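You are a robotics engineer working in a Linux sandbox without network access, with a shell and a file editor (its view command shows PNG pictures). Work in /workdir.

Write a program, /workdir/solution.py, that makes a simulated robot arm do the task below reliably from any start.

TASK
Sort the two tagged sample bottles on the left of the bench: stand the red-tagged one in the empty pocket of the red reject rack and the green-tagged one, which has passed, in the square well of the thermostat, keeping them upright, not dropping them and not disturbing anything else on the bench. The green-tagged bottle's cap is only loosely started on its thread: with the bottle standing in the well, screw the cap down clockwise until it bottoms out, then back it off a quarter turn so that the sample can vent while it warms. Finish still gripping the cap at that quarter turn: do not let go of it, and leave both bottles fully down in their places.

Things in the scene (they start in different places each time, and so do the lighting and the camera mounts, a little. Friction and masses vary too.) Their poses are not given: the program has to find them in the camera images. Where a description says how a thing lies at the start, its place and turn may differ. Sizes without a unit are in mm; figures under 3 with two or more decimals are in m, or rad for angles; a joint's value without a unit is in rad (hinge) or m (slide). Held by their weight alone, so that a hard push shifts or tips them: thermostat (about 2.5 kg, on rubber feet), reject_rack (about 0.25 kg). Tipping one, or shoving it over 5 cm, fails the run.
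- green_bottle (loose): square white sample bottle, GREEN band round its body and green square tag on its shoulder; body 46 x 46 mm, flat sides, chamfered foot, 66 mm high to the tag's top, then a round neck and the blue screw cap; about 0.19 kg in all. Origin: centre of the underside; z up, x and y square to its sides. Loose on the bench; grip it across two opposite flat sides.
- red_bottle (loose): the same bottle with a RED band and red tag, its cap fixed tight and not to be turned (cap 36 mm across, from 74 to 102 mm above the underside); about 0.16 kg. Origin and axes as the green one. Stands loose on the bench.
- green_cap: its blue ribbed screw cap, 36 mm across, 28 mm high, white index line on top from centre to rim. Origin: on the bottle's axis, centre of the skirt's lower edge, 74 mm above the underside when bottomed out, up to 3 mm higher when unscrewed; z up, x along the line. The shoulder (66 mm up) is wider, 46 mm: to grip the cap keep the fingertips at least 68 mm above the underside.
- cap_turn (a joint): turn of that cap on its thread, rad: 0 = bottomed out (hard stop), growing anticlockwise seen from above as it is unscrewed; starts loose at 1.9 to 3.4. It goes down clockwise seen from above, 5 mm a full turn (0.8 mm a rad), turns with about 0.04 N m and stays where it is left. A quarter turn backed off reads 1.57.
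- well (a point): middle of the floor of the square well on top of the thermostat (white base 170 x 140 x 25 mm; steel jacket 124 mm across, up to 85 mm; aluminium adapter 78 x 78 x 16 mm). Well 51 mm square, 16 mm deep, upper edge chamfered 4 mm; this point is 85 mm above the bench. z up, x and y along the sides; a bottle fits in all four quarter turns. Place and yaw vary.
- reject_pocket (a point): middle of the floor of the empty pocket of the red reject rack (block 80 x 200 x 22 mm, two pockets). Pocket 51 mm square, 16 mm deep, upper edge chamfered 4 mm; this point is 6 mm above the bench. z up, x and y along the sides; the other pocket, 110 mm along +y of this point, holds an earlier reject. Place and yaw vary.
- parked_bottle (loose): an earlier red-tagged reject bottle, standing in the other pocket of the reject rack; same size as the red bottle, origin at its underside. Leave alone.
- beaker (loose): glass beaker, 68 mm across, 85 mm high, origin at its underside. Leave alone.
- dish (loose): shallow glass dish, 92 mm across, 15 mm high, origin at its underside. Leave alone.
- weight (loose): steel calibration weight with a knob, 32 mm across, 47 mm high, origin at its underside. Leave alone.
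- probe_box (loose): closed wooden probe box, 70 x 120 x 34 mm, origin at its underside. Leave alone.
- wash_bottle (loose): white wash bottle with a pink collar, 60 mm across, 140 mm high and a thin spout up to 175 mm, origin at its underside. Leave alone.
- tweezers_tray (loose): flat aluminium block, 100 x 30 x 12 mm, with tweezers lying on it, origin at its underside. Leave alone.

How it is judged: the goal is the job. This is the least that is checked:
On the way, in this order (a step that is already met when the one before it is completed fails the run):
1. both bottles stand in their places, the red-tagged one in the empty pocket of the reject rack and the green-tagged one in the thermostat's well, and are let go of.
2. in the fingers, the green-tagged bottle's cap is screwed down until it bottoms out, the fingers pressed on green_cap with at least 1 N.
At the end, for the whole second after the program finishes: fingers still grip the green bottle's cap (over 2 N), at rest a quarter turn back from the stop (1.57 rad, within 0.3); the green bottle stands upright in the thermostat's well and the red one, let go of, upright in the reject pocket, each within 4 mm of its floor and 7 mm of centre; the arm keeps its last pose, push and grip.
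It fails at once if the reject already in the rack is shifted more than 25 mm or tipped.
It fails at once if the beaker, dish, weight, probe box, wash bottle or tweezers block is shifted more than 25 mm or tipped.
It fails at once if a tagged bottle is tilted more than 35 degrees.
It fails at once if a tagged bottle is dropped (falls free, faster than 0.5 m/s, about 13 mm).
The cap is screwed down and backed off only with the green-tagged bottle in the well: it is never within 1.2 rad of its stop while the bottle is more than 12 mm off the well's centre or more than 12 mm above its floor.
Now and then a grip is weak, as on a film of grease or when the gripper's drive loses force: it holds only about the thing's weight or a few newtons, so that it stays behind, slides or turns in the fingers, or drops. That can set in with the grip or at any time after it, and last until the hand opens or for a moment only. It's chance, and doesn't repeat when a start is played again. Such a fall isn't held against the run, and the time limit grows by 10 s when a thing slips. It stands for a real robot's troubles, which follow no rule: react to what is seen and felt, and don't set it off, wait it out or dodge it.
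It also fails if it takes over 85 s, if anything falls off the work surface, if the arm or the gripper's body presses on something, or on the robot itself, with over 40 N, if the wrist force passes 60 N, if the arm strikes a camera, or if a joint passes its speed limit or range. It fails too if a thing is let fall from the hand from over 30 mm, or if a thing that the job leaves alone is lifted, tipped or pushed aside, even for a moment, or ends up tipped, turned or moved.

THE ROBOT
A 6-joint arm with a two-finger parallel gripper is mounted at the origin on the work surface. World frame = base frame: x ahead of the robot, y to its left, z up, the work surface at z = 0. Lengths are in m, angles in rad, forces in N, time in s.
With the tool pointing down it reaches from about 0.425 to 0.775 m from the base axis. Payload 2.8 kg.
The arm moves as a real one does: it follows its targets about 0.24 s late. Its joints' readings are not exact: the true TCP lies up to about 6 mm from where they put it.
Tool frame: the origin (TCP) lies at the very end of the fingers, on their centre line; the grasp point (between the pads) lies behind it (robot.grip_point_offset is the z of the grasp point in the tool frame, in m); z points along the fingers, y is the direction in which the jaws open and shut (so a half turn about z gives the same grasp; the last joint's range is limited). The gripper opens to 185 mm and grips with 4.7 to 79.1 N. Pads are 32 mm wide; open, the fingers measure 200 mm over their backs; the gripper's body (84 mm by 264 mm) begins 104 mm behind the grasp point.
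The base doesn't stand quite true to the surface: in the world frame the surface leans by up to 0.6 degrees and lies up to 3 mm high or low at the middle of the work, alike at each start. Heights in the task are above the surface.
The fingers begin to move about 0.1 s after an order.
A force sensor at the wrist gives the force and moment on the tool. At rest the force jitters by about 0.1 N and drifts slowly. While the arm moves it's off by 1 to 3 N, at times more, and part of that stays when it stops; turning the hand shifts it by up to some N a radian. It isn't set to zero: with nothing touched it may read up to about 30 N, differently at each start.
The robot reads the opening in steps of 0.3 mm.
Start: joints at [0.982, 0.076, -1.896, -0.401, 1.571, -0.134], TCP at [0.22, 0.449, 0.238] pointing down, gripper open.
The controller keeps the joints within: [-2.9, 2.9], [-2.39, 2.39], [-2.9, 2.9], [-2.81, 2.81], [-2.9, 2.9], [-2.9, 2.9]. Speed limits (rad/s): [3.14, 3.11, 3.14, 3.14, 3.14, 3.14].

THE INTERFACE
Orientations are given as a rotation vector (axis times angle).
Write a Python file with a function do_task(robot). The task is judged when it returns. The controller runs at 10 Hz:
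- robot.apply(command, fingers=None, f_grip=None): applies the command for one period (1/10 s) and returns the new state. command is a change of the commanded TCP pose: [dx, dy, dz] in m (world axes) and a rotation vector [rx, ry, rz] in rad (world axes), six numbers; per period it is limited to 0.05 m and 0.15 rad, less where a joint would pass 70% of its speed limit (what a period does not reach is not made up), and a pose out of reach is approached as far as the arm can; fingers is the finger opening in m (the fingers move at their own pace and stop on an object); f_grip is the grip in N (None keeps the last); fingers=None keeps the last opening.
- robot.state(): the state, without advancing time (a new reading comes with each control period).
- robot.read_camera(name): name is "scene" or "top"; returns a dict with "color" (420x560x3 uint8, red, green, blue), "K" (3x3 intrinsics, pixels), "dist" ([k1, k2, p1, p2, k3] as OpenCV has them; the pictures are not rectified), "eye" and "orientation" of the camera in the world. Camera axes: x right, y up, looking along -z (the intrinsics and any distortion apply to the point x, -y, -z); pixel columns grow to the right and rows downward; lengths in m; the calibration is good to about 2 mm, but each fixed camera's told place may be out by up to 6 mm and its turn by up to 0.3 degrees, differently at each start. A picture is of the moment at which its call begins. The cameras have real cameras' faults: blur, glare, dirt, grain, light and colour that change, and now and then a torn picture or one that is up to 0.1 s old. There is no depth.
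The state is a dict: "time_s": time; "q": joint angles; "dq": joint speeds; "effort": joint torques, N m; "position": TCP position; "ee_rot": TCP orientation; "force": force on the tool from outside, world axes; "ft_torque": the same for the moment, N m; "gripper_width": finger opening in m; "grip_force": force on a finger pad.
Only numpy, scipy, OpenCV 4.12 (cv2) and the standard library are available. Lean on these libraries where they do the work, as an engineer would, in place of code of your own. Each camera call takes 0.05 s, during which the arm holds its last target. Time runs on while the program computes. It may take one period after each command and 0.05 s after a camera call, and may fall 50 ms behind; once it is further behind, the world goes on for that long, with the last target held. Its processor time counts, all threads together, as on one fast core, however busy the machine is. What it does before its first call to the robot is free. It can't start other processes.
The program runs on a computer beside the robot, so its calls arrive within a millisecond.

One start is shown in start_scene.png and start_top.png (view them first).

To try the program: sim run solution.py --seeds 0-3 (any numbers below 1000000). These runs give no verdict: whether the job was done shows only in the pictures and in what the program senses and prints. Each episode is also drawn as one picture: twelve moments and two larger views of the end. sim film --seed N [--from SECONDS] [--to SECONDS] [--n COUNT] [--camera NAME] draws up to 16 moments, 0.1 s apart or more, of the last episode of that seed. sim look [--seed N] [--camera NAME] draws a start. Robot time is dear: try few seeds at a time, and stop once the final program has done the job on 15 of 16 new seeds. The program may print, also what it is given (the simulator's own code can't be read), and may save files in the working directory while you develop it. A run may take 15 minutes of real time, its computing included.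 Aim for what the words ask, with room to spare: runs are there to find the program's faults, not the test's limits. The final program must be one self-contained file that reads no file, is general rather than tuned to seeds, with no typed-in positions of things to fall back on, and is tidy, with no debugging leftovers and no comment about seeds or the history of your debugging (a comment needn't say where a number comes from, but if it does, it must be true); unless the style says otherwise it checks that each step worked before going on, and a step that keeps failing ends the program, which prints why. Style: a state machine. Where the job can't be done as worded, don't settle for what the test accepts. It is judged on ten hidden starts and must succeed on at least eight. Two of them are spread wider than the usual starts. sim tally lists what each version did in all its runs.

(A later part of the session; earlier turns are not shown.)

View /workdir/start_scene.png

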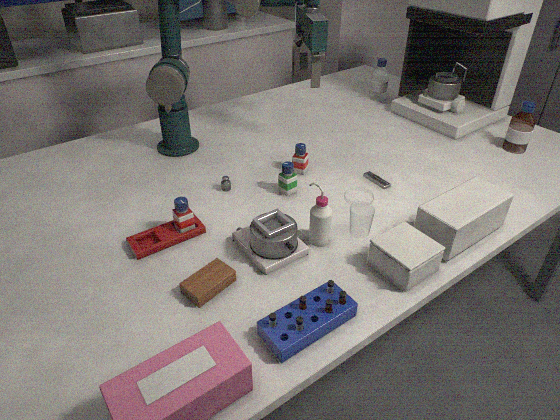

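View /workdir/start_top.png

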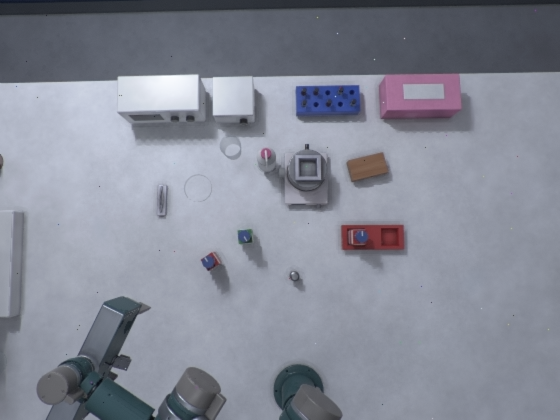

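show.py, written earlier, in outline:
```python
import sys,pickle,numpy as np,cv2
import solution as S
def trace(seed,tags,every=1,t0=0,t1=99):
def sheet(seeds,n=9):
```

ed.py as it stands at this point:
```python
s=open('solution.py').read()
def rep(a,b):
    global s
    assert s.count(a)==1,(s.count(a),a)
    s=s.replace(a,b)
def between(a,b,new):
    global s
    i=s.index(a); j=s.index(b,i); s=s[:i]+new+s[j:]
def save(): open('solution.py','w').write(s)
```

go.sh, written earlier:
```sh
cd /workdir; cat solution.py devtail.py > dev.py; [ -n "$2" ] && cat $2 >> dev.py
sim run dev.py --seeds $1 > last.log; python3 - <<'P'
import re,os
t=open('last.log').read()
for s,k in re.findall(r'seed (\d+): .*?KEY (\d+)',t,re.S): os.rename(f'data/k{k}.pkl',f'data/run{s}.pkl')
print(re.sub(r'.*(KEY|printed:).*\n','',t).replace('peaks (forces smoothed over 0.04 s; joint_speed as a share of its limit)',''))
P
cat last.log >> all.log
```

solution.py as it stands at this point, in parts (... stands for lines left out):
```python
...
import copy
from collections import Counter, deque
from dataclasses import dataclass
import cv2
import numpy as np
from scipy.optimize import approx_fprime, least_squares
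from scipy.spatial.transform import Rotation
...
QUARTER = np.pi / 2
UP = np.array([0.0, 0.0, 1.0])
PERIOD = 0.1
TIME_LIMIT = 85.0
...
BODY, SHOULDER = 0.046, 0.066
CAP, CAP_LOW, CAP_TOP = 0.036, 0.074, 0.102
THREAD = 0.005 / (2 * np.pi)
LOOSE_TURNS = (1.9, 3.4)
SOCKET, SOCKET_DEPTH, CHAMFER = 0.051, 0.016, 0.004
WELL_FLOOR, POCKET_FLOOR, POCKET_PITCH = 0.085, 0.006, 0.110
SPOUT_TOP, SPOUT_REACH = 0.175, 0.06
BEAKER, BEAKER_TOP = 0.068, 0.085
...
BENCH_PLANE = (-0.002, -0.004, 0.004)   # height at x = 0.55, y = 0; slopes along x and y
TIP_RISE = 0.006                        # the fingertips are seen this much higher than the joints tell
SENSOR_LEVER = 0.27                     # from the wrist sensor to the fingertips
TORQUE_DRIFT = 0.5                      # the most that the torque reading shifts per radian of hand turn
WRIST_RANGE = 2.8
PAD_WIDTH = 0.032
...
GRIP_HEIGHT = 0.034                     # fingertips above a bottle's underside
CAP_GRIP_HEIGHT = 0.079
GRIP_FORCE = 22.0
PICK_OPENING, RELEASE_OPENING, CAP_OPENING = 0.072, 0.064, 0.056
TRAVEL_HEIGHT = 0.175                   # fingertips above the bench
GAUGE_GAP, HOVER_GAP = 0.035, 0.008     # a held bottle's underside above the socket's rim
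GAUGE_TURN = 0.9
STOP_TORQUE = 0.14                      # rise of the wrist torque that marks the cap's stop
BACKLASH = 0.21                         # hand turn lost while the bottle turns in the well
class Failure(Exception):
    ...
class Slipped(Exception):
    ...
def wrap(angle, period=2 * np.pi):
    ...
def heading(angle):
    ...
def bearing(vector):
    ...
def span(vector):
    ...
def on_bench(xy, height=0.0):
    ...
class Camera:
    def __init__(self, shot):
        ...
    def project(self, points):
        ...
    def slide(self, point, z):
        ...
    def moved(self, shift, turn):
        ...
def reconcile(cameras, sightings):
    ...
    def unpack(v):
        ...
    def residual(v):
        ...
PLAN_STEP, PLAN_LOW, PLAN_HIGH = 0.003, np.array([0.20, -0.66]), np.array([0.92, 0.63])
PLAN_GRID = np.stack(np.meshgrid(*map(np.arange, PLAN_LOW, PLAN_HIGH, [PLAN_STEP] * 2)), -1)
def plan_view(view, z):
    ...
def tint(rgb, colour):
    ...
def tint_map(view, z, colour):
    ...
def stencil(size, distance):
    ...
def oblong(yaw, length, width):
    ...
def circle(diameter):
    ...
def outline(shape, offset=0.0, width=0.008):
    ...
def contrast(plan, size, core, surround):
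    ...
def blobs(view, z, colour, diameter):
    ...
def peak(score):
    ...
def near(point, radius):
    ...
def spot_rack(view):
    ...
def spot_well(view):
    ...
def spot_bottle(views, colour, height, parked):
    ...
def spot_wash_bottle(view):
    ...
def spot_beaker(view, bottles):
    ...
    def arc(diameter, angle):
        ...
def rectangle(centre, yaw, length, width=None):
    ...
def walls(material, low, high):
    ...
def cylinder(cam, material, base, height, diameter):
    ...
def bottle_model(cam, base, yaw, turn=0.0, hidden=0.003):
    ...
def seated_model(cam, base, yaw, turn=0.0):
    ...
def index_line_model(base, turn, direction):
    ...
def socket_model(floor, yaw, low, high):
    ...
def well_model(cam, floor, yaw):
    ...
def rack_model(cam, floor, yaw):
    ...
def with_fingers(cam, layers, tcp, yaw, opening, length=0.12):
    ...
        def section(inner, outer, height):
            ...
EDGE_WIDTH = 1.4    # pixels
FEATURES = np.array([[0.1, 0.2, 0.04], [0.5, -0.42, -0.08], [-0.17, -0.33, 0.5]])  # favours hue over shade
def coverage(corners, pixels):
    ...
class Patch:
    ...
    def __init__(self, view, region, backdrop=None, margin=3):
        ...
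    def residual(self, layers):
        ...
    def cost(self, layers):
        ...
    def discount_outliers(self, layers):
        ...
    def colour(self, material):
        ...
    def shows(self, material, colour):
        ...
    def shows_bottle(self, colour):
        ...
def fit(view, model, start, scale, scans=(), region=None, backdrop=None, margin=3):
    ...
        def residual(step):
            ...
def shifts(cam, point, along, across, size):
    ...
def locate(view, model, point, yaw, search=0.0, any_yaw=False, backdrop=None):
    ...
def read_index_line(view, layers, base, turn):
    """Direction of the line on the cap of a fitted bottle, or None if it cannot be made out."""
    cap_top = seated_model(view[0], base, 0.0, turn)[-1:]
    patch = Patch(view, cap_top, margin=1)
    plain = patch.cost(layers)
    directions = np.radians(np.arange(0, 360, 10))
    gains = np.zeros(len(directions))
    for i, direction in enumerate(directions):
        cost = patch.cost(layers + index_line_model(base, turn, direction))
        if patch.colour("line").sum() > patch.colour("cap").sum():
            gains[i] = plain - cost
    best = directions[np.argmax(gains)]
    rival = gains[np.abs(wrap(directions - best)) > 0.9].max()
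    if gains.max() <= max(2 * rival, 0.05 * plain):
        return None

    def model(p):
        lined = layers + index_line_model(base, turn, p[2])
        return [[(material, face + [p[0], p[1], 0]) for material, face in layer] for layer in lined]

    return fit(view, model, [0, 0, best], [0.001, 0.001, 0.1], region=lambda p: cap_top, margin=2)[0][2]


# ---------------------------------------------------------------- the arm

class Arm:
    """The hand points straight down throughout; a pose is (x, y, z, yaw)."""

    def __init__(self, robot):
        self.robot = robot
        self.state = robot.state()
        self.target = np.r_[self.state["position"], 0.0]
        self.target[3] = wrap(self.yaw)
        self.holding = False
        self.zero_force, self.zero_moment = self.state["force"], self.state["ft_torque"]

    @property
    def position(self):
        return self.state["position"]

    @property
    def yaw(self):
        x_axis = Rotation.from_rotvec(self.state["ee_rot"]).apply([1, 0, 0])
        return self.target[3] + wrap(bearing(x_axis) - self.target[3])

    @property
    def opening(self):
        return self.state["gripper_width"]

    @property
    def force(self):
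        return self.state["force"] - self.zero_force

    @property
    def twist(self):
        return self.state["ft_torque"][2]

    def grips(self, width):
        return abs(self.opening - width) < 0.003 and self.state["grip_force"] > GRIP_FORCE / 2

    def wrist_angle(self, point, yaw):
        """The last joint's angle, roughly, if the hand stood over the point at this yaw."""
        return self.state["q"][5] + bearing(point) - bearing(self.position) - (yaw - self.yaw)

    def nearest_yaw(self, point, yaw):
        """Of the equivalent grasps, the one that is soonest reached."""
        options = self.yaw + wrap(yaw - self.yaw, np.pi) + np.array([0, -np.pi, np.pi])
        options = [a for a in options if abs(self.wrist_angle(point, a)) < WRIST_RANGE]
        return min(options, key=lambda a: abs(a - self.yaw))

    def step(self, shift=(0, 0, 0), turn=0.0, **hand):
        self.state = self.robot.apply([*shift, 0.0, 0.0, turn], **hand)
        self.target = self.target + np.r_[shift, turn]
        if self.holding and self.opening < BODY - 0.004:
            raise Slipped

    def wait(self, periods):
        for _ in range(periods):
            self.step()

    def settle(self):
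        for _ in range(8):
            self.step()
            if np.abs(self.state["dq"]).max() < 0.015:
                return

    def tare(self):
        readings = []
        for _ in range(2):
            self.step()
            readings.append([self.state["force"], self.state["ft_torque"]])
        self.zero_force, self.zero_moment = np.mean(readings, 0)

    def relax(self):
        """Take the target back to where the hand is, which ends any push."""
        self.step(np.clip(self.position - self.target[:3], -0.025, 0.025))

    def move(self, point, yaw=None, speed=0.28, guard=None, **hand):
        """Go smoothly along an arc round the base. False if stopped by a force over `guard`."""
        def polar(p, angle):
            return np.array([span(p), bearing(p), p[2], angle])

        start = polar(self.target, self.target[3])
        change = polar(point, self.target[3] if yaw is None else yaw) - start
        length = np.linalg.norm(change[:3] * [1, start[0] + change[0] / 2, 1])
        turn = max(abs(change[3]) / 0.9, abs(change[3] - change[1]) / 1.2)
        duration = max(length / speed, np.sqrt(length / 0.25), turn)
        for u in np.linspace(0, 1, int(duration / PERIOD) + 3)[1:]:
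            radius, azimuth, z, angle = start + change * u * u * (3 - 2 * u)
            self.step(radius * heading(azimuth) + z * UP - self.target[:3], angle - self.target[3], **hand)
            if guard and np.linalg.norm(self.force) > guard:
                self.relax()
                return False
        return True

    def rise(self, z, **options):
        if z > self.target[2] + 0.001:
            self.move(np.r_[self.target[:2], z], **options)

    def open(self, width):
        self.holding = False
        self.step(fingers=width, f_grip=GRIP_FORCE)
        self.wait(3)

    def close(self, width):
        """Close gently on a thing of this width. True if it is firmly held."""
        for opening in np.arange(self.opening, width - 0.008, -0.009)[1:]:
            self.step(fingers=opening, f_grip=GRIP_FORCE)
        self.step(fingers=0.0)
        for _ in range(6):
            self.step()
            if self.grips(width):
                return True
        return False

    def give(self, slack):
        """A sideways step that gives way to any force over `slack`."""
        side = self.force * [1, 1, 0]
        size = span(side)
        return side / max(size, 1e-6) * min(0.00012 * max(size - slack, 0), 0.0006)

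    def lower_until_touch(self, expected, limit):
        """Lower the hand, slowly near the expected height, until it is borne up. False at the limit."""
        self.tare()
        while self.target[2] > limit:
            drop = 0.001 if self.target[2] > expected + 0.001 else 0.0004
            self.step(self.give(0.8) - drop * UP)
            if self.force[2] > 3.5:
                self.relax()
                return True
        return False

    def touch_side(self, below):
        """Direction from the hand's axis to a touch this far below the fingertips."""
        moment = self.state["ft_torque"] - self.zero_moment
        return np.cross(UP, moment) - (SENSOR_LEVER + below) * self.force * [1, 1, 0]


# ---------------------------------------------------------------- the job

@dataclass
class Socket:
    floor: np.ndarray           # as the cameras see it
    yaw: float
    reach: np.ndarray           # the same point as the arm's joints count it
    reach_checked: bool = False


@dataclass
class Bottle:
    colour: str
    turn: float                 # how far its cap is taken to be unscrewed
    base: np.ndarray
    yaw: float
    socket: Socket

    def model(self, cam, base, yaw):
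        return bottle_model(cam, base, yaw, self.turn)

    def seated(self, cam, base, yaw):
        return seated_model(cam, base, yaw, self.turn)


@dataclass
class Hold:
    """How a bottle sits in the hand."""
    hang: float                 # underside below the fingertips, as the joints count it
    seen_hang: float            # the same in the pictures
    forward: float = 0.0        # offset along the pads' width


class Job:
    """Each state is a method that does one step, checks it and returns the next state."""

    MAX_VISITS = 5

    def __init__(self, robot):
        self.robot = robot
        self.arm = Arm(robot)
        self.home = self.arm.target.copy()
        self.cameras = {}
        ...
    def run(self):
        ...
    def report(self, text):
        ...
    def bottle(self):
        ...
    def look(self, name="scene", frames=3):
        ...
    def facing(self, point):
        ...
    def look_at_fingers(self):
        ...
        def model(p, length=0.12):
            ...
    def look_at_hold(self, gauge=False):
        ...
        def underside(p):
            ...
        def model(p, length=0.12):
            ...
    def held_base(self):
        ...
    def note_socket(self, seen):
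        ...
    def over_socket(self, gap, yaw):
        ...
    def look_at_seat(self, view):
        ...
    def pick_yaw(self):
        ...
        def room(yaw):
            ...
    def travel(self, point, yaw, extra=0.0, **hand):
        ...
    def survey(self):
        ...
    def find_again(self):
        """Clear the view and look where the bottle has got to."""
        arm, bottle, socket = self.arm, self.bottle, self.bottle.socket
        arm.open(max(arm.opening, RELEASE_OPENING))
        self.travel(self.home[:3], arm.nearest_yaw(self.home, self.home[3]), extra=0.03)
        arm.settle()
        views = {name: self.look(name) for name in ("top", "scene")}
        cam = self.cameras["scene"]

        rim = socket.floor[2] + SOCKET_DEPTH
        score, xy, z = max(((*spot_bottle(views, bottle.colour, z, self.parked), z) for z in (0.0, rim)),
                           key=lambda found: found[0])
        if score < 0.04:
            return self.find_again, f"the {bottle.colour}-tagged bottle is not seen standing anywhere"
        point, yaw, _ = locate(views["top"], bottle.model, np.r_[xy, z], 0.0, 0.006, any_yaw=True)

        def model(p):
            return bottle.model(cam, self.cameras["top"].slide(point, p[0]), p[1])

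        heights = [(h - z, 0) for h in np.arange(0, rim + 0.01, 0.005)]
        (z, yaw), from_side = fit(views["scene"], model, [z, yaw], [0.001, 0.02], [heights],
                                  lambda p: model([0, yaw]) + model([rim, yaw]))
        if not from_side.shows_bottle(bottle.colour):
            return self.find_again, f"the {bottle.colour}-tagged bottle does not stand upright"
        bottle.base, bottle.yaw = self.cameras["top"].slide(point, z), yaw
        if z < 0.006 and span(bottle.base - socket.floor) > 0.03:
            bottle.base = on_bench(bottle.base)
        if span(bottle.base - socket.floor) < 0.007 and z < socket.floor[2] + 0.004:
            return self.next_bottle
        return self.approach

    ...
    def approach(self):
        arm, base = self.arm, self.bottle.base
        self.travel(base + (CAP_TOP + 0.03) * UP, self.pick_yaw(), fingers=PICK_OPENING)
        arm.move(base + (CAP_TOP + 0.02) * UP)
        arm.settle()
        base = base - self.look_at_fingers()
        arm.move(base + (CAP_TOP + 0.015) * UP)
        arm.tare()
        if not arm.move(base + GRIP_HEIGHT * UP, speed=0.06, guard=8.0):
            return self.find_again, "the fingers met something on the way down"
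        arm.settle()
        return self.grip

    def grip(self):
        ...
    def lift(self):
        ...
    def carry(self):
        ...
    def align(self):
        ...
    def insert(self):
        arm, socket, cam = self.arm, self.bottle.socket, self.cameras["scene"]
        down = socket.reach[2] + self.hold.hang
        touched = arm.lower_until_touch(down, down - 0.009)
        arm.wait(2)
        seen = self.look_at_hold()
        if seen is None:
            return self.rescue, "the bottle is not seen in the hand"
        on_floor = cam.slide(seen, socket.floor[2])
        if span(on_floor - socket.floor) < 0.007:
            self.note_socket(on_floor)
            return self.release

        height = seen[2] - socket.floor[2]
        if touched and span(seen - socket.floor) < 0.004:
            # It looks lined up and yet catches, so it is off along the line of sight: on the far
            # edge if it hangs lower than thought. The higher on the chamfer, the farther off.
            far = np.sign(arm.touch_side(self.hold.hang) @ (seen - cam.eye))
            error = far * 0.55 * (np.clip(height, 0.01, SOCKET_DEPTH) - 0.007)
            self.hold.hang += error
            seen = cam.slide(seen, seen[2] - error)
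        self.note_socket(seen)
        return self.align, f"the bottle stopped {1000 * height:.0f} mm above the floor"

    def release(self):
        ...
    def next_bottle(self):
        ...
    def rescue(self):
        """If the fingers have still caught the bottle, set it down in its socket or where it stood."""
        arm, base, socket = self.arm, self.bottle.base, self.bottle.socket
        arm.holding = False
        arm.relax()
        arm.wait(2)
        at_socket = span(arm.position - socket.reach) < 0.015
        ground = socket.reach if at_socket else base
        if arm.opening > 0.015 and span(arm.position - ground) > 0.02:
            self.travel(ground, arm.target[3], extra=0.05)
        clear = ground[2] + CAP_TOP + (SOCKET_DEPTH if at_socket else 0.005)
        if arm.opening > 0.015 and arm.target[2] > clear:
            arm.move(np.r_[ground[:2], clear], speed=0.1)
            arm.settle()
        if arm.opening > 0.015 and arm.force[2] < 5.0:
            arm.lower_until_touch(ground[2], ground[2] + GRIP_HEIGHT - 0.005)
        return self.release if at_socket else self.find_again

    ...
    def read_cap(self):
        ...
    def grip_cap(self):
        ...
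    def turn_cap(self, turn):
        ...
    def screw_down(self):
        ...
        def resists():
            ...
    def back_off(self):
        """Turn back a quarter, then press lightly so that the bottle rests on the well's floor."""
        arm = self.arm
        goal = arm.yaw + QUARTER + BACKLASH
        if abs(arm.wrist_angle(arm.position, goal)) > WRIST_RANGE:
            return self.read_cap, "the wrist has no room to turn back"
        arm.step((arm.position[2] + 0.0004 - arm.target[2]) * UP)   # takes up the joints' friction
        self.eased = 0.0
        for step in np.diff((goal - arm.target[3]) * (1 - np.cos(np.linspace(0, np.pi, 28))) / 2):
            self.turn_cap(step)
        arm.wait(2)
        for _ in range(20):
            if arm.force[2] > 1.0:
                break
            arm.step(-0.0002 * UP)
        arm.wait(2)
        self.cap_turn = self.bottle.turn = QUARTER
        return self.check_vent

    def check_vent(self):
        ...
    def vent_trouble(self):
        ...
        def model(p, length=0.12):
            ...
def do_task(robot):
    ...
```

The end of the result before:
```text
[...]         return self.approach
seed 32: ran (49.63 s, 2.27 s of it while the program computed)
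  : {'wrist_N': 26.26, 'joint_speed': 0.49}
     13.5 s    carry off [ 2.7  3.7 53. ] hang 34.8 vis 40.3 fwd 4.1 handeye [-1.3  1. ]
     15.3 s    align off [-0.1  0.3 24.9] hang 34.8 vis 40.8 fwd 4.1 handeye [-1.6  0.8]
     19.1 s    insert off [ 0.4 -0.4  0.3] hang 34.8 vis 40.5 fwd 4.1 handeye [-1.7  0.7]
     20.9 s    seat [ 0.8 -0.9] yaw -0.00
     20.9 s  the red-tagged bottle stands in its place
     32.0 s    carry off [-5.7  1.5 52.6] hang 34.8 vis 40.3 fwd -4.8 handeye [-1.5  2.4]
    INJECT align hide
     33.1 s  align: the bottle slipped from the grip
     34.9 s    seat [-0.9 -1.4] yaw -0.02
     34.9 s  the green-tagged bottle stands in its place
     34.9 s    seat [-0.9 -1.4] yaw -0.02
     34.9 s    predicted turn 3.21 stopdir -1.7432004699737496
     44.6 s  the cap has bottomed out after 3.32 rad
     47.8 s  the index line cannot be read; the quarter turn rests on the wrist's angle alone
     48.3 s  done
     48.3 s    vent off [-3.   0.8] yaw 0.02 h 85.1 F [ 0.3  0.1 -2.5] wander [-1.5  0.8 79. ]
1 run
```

```bash
cd /workdir; python3 - <<'E'
from show import *
ims=[]
for s in (32,31,30,26,21,20):
    L,I,F=pickle.load(open(f'data/run{s}.pkl','rb'))
    tag,t,i,cd,layers,p,sc=[f for f in F if f[0]=='check_vent' and len(f[5])==4][-1]
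    cam=S.Camera.__new__(S.Camera);cam.__dict__=cd;v=(cam,I[i][2].astype('f4'))
    base=np.r_[p[:2],[f for l in layers for m,f in l if m=='tag'][-1][0,2]-.066]
    pa=S.Patch(v,S.seated_model(cam,base,0,1.57)[-1:],margin=1);pl=pa.cost(layers);g=[];D=np.radians(np.arange(0,360,10))
    for d in D:
        c=pa.cost(layers+S.index_line_model(base,1.57,d));g.append((pl-c)/pl*(pa.colour('line').sum()>pa.colour('cap').sum()))
    print(s,np.round(g,2))
    u,w=cam.project(base+[0,0,.09]).astype(int);ims.append(cv2.resize((255*(v[1][w-20:w+20,u-15:u+15,::-1]/255)**.7).astype('u1'),None,fx=10,fy=10,interpolation=0))
cv2.imwrite('pics/z.png',np.hstack(ims))
trace(32,['back_off','check_vent'],1,46.8)
E
```

View /workdir/pics/z.png

```text
32 [ 0.14  0.06  0.    0.    0.    0.    0.    0.    0.   -0.04 -0.04 -0.01 -0.02 -0.04 -0.03 -0.02  0.02  0.07  0.08  0.1   0.12  0.12  0.12  0.15  0.12  0.13  0.1   0.05  0.01  0.    0.    0.    0.
  0.01  0.05  0.16]
31 [ 0.    0.    0.    0.   -0.    0.    0.02  0.09  0.25  0.42  0.34  0.15 -0.03 -0.06 -0.06 -0.09 -0.13 -0.13 -0.03 -0.08 -0.04 -0.06 -0.    0.    0.    0.    0.    0.    0.    0.    0.    0.    0.
  0.    0.    0.  ]
30 [ 0.03  0.03  0.03  0.02  0.02  0.    0.   -0.01 -0.   -0.   -0.   -0.   -0.08 -0.07 -0.04 -0.05 -0.06 -0.06 -0.01  0.1   0.14  0.11  0.    0.    0.    0.    0.    0.    0.    0.    0.    0.    0.01
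  0.02  0.02  0.03]
26 [ 0.1   0.27  0.24  0.11  0.02  0.01  0.02  0.02 -0.01 -0.02 -0.03 -0.12 -0.12 -0.09 -0.08 -0.07 -0.09 -0.15 -0.07 -0.02 -0.13 -0.    0.    0.    0.    0.    0.    0.    0.    0.    0.    0.    0.
  0.    0.01  0.02]
21 [ 0.03  0.03  0.02  0.    0.    0.    0.    0.    0.    0.   -0.   -0.   -0.08 -0.03 -0.04  0.02  0.14  0.15  0.07  0.04  0.02 -0.03 -0.04  0.    0.    0.01  0.02  0.    0.01  0.01  0.01  0.01  0.02
  0.02  0.02  0.03]
20 [ 0.    0.    0.01  0.02  0.02  0.03  0.03  0.03 -0.02 -0.04 -0.03 -0.06 -0.01  0.02  0.01  0.01 -0.01 -0.07 -0.07 -0.05 -0.07 -0.05 -0.05 -0.03  0.01  0.03  0.05  0.14  0.2   0.09  0.02  0.    0.
  0.    0.    0.  ]
back_o 46.9 [642.4 -89.  161.8] [ 0.8 -0.1 -1.3] -0.58 [ 3.1  1.7 10.9] 0.029 35.4 22.0
back_o 47.0 [642.6 -88.9 161.8] [ 0.6 -0.3 -1.3] -0.53 [ 3.6  1.6 11.3] 0.022 35.4 22.0
back_o 47.1 [642.9 -88.7 161.9] [ 0.4 -0.4 -1.3] -0.49 [2.9 1.8 9. ] 0.017 35.4 22.0
back_o 47.2 [643.1 -88.6 161.9] [ 0.3 -0.6 -1.2] -0.46 [2.7 2.1 8. ] 0.006 35.4 22.0
back_o 47.3 [643.3 -88.4 161.9] [ 0.1 -0.8 -1.2] -0.44 [2.7 2.2 7.3] -0.004 35.4 22.0
back_o 47.4 [643.5 -88.2 161.9] [-0.1 -1.  -1.1] -0.43 [2.1 1.7 6.6] 0.001 35.4 22.0
back_o 47.5 [643.5 -88.2 161.9] [-0.1 -1.  -1.1] -0.43 [2.3 2.1 4.9] 0.017 35.4 22.0
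back_o 47.6 [643.5 -88.2 161.9] [-0.2 -1.  -1.1] -0.43 [2.4 1.9 5.5] 0.011 35.4 22.0
back_o 47.7 [643.5 -88.2 161.9] [-0.4 -1.  -1. ] -0.43 [2.3 1.2 3.6] 0.003 35.4 22.0
back_o 47.8 [643.5 -88.2 161.9] [-0.5 -0.9 -1. ] -0.43 [1.9 0.9 2.1] -0.004 35.4 22.0
check_ 48.3 [643.5 -88.2 161.9] [-0.4 -0.  -0.6] -0.43 [-1.5 -1.2 -4.5] 0.016 35.4 22.0
```

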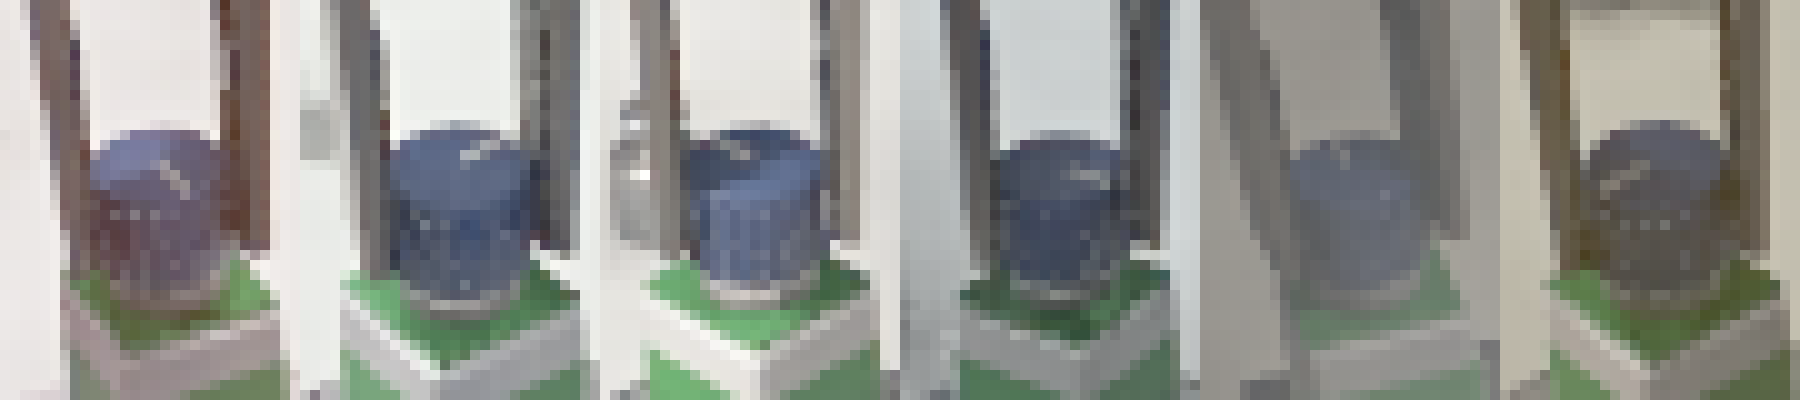

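```bash
cd /workdir; python3 - <<'E'
from ed import *
rep('''            gains[i] = plain - cost
''','''            gains[i] = max(plain - cost, 0.0)
    gains -= np.maximum(np.roll(gains, 4), np.roll(gains, -4))      # a narrow line, not a lit side
''')
between('''        arm.wait(2)
        for _ in range(20):''','        self.cap_turn = self.bottle.turn','''        arm.wait(2)
        arm.step((arm.position[2] - 0.0004 - arm.target[2]) * UP)
        borne = 0
        for _ in range(25):
            borne = borne + 1 if arm.force[2] > 1.0 else 0
            if borne > 4:
                break
            arm.step(-0.0002 * UP * (borne == 0))
''')
rep('''    def tare(self):''','''    def arrive(self):
        """Settle in free air, and note it if the arm could not go all the way."""
        self.settle()
        if np.linalg.norm(self.position - self.target[:3]) > 0.006:
            self.target[:3] = self.position

    def tare(self):''')
rep('''        arm.settle()
        base = base - self.look_at_fingers()''','''        arm.arrive()
        base = base - self.look_at_fingers()''')
rep('''        arm.settle()
        seen = self.look_at_hold(gauge=True)''','''        arm.arrive()
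        seen = self.look_at_hold(gauge=True)''')
rep('''    """Each state is a method that does one step, checks it and returns the next state."""''','''    """Each state is a method that does one step, checks it and returns the next state.

    A state whose step went wrong returns the state to recover in and the trouble.
    """''')
save()
E
cp solution.py v_a.py; bash go.sh 1000-1007 2>&1 | grep -v -e 'carry off' -e 'align off' -e ' seat ' -e drawn -e 'stands in' -e 'fingers \[' -e '  done'
```

```text
seed 1000: ran (53.98 s, 3.03 s of it while the program computed)
  : {'wrist_N': 7.85, 'joint_speed': 0.32}
     19.3 s    insert off [ 1.3  0.5 -0.5] hang 34.8 vis 39.7 fwd -0.2 handeye [ 2.9 -4. ]
     38.1 s    insert off [ 0.9 -0.1  0.5] hang 34.8 vis 40.9 fwd 0.9 handeye [ 3.3 -2.6]
     40.0 s    predicted turn 2.09 stopdir -0.29078583990285467
     47.6 s  the cap has bottomed out after 2.29 rad
     52.2 s  the index line shows the cap 1.45 rad back from its stop
     52.6 s    vent off [ 0.1 -0.9] yaw 0.12 h 87.2 F [-2.9 -0.9  7.7] wander [-0.7 -0.2 79.2]
seed 1001: ran (58.27 s, 3.22 s of it while the program computed)
  : {'wrist_N': 13.87, 'joint_speed': 0.4}
     19.7 s    insert off [ 0.4 -0.7 -0.2] hang 34.8 vis 42.8 fwd -2.7 handeye [ 4.1 -2.7]
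     38.2 s    insert off [ 0.1 -0.2  0.2] hang 34.8 vis 41.5 fwd -3.6 handeye [ 1.7 -2.1]
     40.1 s    predicted turn 3.33 stopdir 0.3632045035751099
     51.6 s  the cap has bottomed out after 3.50 rad
     56.3 s  the index line shows the cap 1.61 rad back from its stop
     56.9 s    vent off [ 1.  -3.2] yaw 0.04 h 86.7 F [0.1 3.  6.4] wander [-0.1 -3.1 78.4]
seed 1002: ran (53.48 s, 2.73 s of it while the program computed)
  : {'wrist_N': 13.03, 'joint_speed': 0.47}
     19.1 s    insert off [1.  0.7 0.4] hang 34.8 vis 42.5 fwd 1.0 handeye [ 2.7 -3.3]
     36.8 s    insert off [0.5 0.3 0.5] hang 34.8 vis 40.8 fwd -1.1 handeye [ 1.5 -2.3]
     38.7 s    predicted turn 3.06 stopdir 1.4678332670063896
     48.0 s  the cap has bottomed out after 3.22 rad
     51.5 s  the index line shows the cap 1.40 rad back from its stop
     52.1 s    vent off [-1.1 -0.8] yaw 0.11 h 87.2 F [ 2.  -0.1  8.5] wander [-2.1 -0.1 78.4]
seed 1003: ran (53.71 s, 2.66 s of it while the program computed)
  : {'wrist_N': 10.9, 'joint_speed': 0.41}
     19.0 s    insert off [ 0.7 -0.5 -0.3] hang 34.8 vis 41.0 fwd 2.2 handeye [3.4 0.2]
     36.5 s    insert off [ 0.6 -0.   0.2] hang 34.8 vis 39.9 fwd 1.1 handeye [3. 1.]
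     38.4 s    predicted turn 2.95 stopdir 1.7305105537651428
     47.3 s  the cap has bottomed out after 3.13 rad
     51.9 s  the index line shows the cap 1.43 rad back from its stop
     52.4 s    vent off [ 1.8 -1.9] yaw 0.13 h 86.8 F [-3.   1.7  6.9] wander [ 0.9 -1.4 78.7]
seed 1004: ran (66.34 s, 5.09 s of it while the program computed)
  : {'wrist_N': 23.69, 'joint_speed': 0.46}
     10.8 s  grip: no firm grip on the bottle's sides
     33.1 s    insert off [ 1.5 -0.4  0.4] hang 34.5 vis 36.2 fwd -7.3 handeye [ 5.6 -5.5]
     49.3 s    insert off [ 0.5 -0.1 16.9] hang 34.8 vis 45.4 fwd -1.4 handeye [ 9.9 -7.6]
     49.3 s  insert: the bottle stopped 17 mm above the floor
     52.9 s    insert off [-0.1 -0.  12.5] hang 39.8 vis 44.5 fwd -1.4 handeye [ 2.8 -4.1]
     52.9 s  insert: the bottle stopped 12 mm above the floor
     57.1 s    insert off [0.2 0.3 4.7] hang 36.8 vis 45.2 fwd -1.4 handeye [ 7.1 -6.3]
     57.1 s  insert: the bottle stopped 5 mm above the floor
     60.7 s    insert off [-0.5 -0.1 10.5] hang 38.4 vis 45.1 fwd -1.4 handeye [ 4.5 -4.8]
     60.7 s  insert: the bottle stopped 10 mm above the floor
     64.7 s    insert off [-0.4 -1.   5. ] hang 36.5 vis 44.9 fwd -1.4 handeye [ 7.2 -6.2]
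     64.7 s  insert: the bottle stopped 5 mm above the floor
    Stopped: 'align' keeps failing; last trouble: the bottle stopped 5 mm above the floor
seed 1005: ran (68.69 s, 3.44 s of it while the program computed)
  : {'wrist_N': 15.94, 'joint_speed': 0.39}
     19.4 s    insert off [ 0.8 -0.2 -0.4] hang 34.8 vis 41.2 fwd 0.8 handeye [ 1.3 -9.5]
     39.4 s    insert off [0.8 0.  1.1] hang 34.8 vis 41.4 fwd -0.1 handeye [ 1.1 -8.8]
     41.4 s    predicted turn 3.50 stopdir 1.7102695788921927
     48.9 s  the cap has bottomed out after 2.18 rad
     52.4 s    vent off [ 0.3 -0.8] yaw 0.08 h 85.4 F [-2.6  1.9 11.6] wander [ 0.2  0.3 79.4]
     52.4 s  check_vent: a finger hides the index line
     54.2 s    predicted turn 1.58 stopdir 3.2810659056870892
     62.2 s  the cap has bottomed out after 1.80 rad
     66.9 s  the index line shows the cap 1.48 rad back from its stop
     67.3 s    vent off [ 1.4 -1.4] yaw 0.12 h 87.8 F [-1.4 -0.7  6. ] wander [ 0.2 -0.5 79.6]
seed 1006: ran (58.13 s, 4.08 s of it while the program computed)
  : {'wrist_N': 15.32, 'joint_speed': 0.48}
     20.7 s    insert off [ 0.3 -0.6 -0.5] hang 34.8 vis 40.6 fwd 1.6 handeye [ 1.6 -0.5]
     41.0 s    insert off [ 0.9 -0.3  0.6] hang 34.8 vis 42.0 fwd -4.8 handeye [1.  0.7]
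     43.0 s    predicted turn 3.09 stopdir 2.882079283076542
     52.8 s  the cap has bottomed out after 3.24 rad
     56.3 s  the index line shows the cap 1.46 rad back from its stop
     56.8 s    vent off [-1.5 -0.4] yaw 0.10 h 88.4 F [2.2 0.3 7.1] wander [-2.8  0.2 78.9]
seed 1007: ran (54.96 s, 2.21 s of it while the program computed)
  : {'wrist_N': 12.45, 'joint_speed': 0.47}
     20.1 s    insert off [ 0.2 -0.2 -0.6] hang 34.8 vis 42.9 fwd 0.8 handeye [ 1.1 -4.2]
     38.8 s    insert off [0.7 0.5 0.3] hang 34.8 vis 40.5 fwd -2.3 handeye [ 1.6 -3.1]
     40.7 s    predicted turn 2.89 stopdir 2.840067924859587
     49.7 s  the cap has bottomed out after 3.03 rad
     53.2 s  the index line shows the cap 1.56 rad back from its stop
     53.6 s    vent off [-0.2 -0.3] yaw 0.09 h 86.8 F [2.5 0.8 9.1] wander [-1.2  0.1 78.6]
8 run
```

```bash
cd /workdir; cat >> show.py <<'E'
def surv(seed):
    L,I,F=pickle.load(open(f'data/run{seed}.pkl','rb'));row=[]
    for tag,t,i,cd,layers,p,sc in F:
        if tag!='survey': continue
        cam=S.Camera.__new__(S.Camera);cam.__dict__=cd;im=I[1 if sc else 0][2]
        c=np.vstack([f for l in layers for m,f in l]).mean(0);print(sc,p)
        u,v=np.round(cam.project(c)).astype(int);k=6;h=36
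        o=cv2.resize(np.ascontiguousarray(im[v-h:v+h,u-h:u+h,::-1]),None,fx=k,fy=k,interpolation=cv2.INTER_CUBIC)
        for l in layers:
            for _,f in l:
                for q in (cam.project(f)-[u-h,v-h]+.5)*k-.5: cv2.circle(o,np.round(q).astype(int),1,(0,255,255),-1)
        row.append(o)
    cv2.imwrite('pics/z2.png',np.vstack([np.hstack(row[0:8:2]),np.hstack(row[1:8:2])]))
E
grep -A32 'seed 1004: ran' last.log | cut -c1-130; python3 -c "
from show import *
surv(1004);sheet([1004],10);trace(1004,['grip'],1,0,12)"
```

View /workdir/pics/z2.png

View /workdir/pics/z.png

```text
seed 1004: ran (66.34 s, 5.09 s of it while the program computed)
  peaks (forces smoothed over 0.04 s; joint_speed as a share of its limit): {'wrist_N': 23.69, 'joint_speed': 0.46}
  printed:
      5.6 s    fingers [ 2.7 -3.3] at [0.47 0.36] yaw 1.91
     10.8 s  grip: no firm grip on the bottle's sides
     17.6 s    fingers [ 0.5 -0.9] at [0.47 0.36] yaw 0.06
     27.8 s    carry off [-0.4 -8.5 52.6] hang 34.5 vis 41.5 fwd -7.3 handeye [ 5.2 -5. ]
     29.4 s    align off [-0.2 -0.  25. ] hang 34.5 vis 41.3 fwd -7.3 handeye [ 4.9 -4.8]
     33.1 s    insert off [ 1.5 -0.4  0.4] hang 34.5 vis 36.2 fwd -7.3 handeye [ 5.6 -5.5]
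     35.0 s    seat [ 0.5 -0.2] yaw 0.04
     35.0 s  the red-tagged bottle stands in its place
     38.8 s    fingers [ 0.6 -2. ] at [0.56 0.29] yaw 0.52
     45.9 s    carry off [10.9 -8.4 52.7] hang 34.8 vis 44.9 fwd -1.4 handeye [11.7 -8.5]
     47.6 s    align off [-0.9  0.9 24.9] hang 34.8 vis 45.5 fwd -1.4 handeye [10.4 -7.6]
     49.3 s    insert off [ 0.5 -0.1 16.9] hang 34.8 vis 45.4 fwd -1.4 handeye [ 9.9 -7.6]
     49.3 s  insert: the bottle stopped 17 mm above the floor
     50.7 s    align off [ 0.2  0.6 25. ] hang 39.8 vis 45.1 fwd -1.4 handeye [ 3.2 -4.2]
     52.9 s    insert off [-0.1 -0.  12.5] hang 39.8 vis 44.5 fwd -1.4 handeye [ 2.8 -4.1]
     52.9 s  insert: the bottle stopped 12 mm above the floor
     54.1 s    align off [ 1.8 -0.2 25.5] hang 36.8 vis 45.3 fwd -1.4 handeye [ 7.6 -6.3]
     57.1 s    insert off [0.2 0.3 4.7] hang 36.8 vis 45.2 fwd -1.4 handeye [ 7.1 -6.3]
     57.1 s  insert: the bottle stopped 5 mm above the floor
     58.4 s    align off [ 0.5  0.8 25.5] hang 38.4 vis 45.3 fwd -1.4 handeye [ 5.1 -5.2]
     60.7 s    insert off [-0.5 -0.1 10.5] hang 38.4 vis 45.1 fwd -1.4 handeye [ 4.5 -4.8]
     60.7 s  insert: the bottle stopped 10 mm above the floor
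     61.8 s    align off [ 1.5 -0.6 25.2] hang 36.5 vis 45.2 fwd -1.4 handeye [ 7.5 -5.9]
     64.7 s    insert off [-0.4 -1.   5. ] hang 36.5 vis 44.9 fwd -1.4 handeye [ 7.2 -6.2]
     64.7 s  insert: the bottle stopped 5 mm above the floor
    Stopped: 'align' keeps failing; last trouble: the bottle stopped 5 mm above the floor
    KEY 43723
seed 1005: ran (68.69 s, 3.44 s of it while the program computed)
  peaks (forces smoothed over 0.04 s; joint_speed as a share of its limit): {'wrist_N': 15.94, 'joint_speed': 0.39}
  printed:
False [ 0.563 -0.215  0.024]
True [ 0.573 -0.206  0.037]
False [0.46  0.352 0.564]
True [0.471 0.36  0.112]
False [0.555 0.286 0.526]
True [0.564 0.296 0.513]
False [ 0.44  -0.035 -0.117]
True [ 0.449 -0.025 -0.11 ]
grip 8.3 [461.7 360.3  33.8] [0.4 0.5 1.2] 1.91 [0.  0.1 0.3] 0.003 72.0 0.0
grip 8.4 [461.7 360.3  33.8] [0.4 0.5 1. ] 1.91 [ 0.   0.1 -0. ] 0.004 72.0 0.0
grip 8.5 [461.7 360.3  33.8] [0.3 0.5 0.9] 1.91 [-0.1  0.1  0. ] -0.004 72.0 0.0
grip 8.6 [461.7 360.3  33.8] [0.3 0.4 0.9] 1.91 [ 0.1  0.  -0.1] -0.012 64.7 0.0
grip 8.7 [461.7 360.3  33.8] [0.3 0.4 0.8] 1.91 [ 0.  -0.3  0.2] 0.003 55.8 0.1
grip 8.8 [461.7 360.3  33.8] [0.2 0.4 0.8] 1.91 [ 0.6 -0.3  0.8] -0.005 51.3 19.5
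grip 8.9 [461.7 360.3  33.8] [0.3 0.4 0.8] 1.91 [ 0.5 -0.4  0.6] -0.007 51.3 19.5
grip 9.0 [461.7 360.3  33.8] [0.2 0.4 0.8] 1.91 [ 0.4 -0.3  0.7] -0.014 51.3 19.5
grip 9.1 [461.7 360.3  33.8] [0.3 0.4 0.8] 1.91 [ 0.3 -0.4  0.6] 0.001 51.3 19.5
grip 9.2 [461.7 360.3  33.8] [0.3 0.4 0.8] 1.91 [ 0.3 -0.2  0.7] -0.010 51.3 19.5
grip 9.3 [461.7 360.3  33.8] [0.3 0.4 0.8] 1.91 [ 0.4 -0.2  0.7] -0.016 51.3 19.5
grip 9.4 [461.7 360.3  33.8] [0.3 0.4 0.8] 1.91 [ 0.3 -0.4  0.7] 0.005 51.3 19.5
grip 9.5 [461.7 360.3  33.8] [0.2 0.4 0.8] 1.91 [ 0.4 -0.3  0.8] -0.003 51.3 19.5
grip 9.6 [461.7 360.3  33.8] [0.3 0.4 0.8] 1.91 [ 0.1 -0.2 -0.1] -0.005 62.8 0.0
grip 9.7 [461.7 360.3  33.8] [0.2 0.4 0.8] 1.91 [ 0.3 -0.2  0.1] 0.003 70.9 0.0
grip 9.8 [461.7 360.3  33.8] [0.3 0.4 0.8] 1.91 [ 0.1 -0.2  0.1] -0.011 72.0 0.0
grip 9.9 [461.7 360.3  33.8] [0.2 0.4 0.8] 1.91 [ 0.2 -0.2 -0. ] -0.005 72.0 0.0
grip 10.0 [461.7 360.3  33.8] [0.2 0.4 0.8] 1.91 [ 0.2 -0.2  0.1] -0.004 64.7 0.0
grip 10.1 [461.7 360.3  33.8] [0.2 0.4 0.8] 1.91 [ 0.3 -0.2  0.1] -0.002 55.8 0.0
grip 10.2 [461.7 360.3  33.8] [0.2 0.4 0.8] 1.91 [ 0.2 -0.1  0.3] -0.007 51.3 19.5
grip 10.3 [461.7 360.3  33.8] [0.2 0.4 0.8] 1.91 [ 0.2 -0.1  0.3] -0.013 51.3 19.5
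grip 10.4 [461.7 360.3  33.8] [0.2 0.4 0.8] 1.91 [ 0.3 -0.1  0.2] -0.008 51.3 19.5
grip 10.5 [461.7 360.3  33.8] [0.2 0.4 0.8] 1.91 [ 0.1 -0.1  0.2] -0.007 51.3 19.5
grip 10.6 [461.7 360.3  33.8] [0.2 0.4 0.8] 1.91 [ 0.3 -0.1  0.4] -0.014 51.3 19.5
grip 10.7 [461.7 360.3  33.8] [0.2 0.4 0.8] 1.91 [ 0.3 -0.1  0.3] -0.003 51.3 19.5
grip 10.8 [461.7 360.3  33.8] [0.2 0.4 0.8] 1.91 [ 0.2 -0.3  0.3] -0.011 51.3 19.5
```

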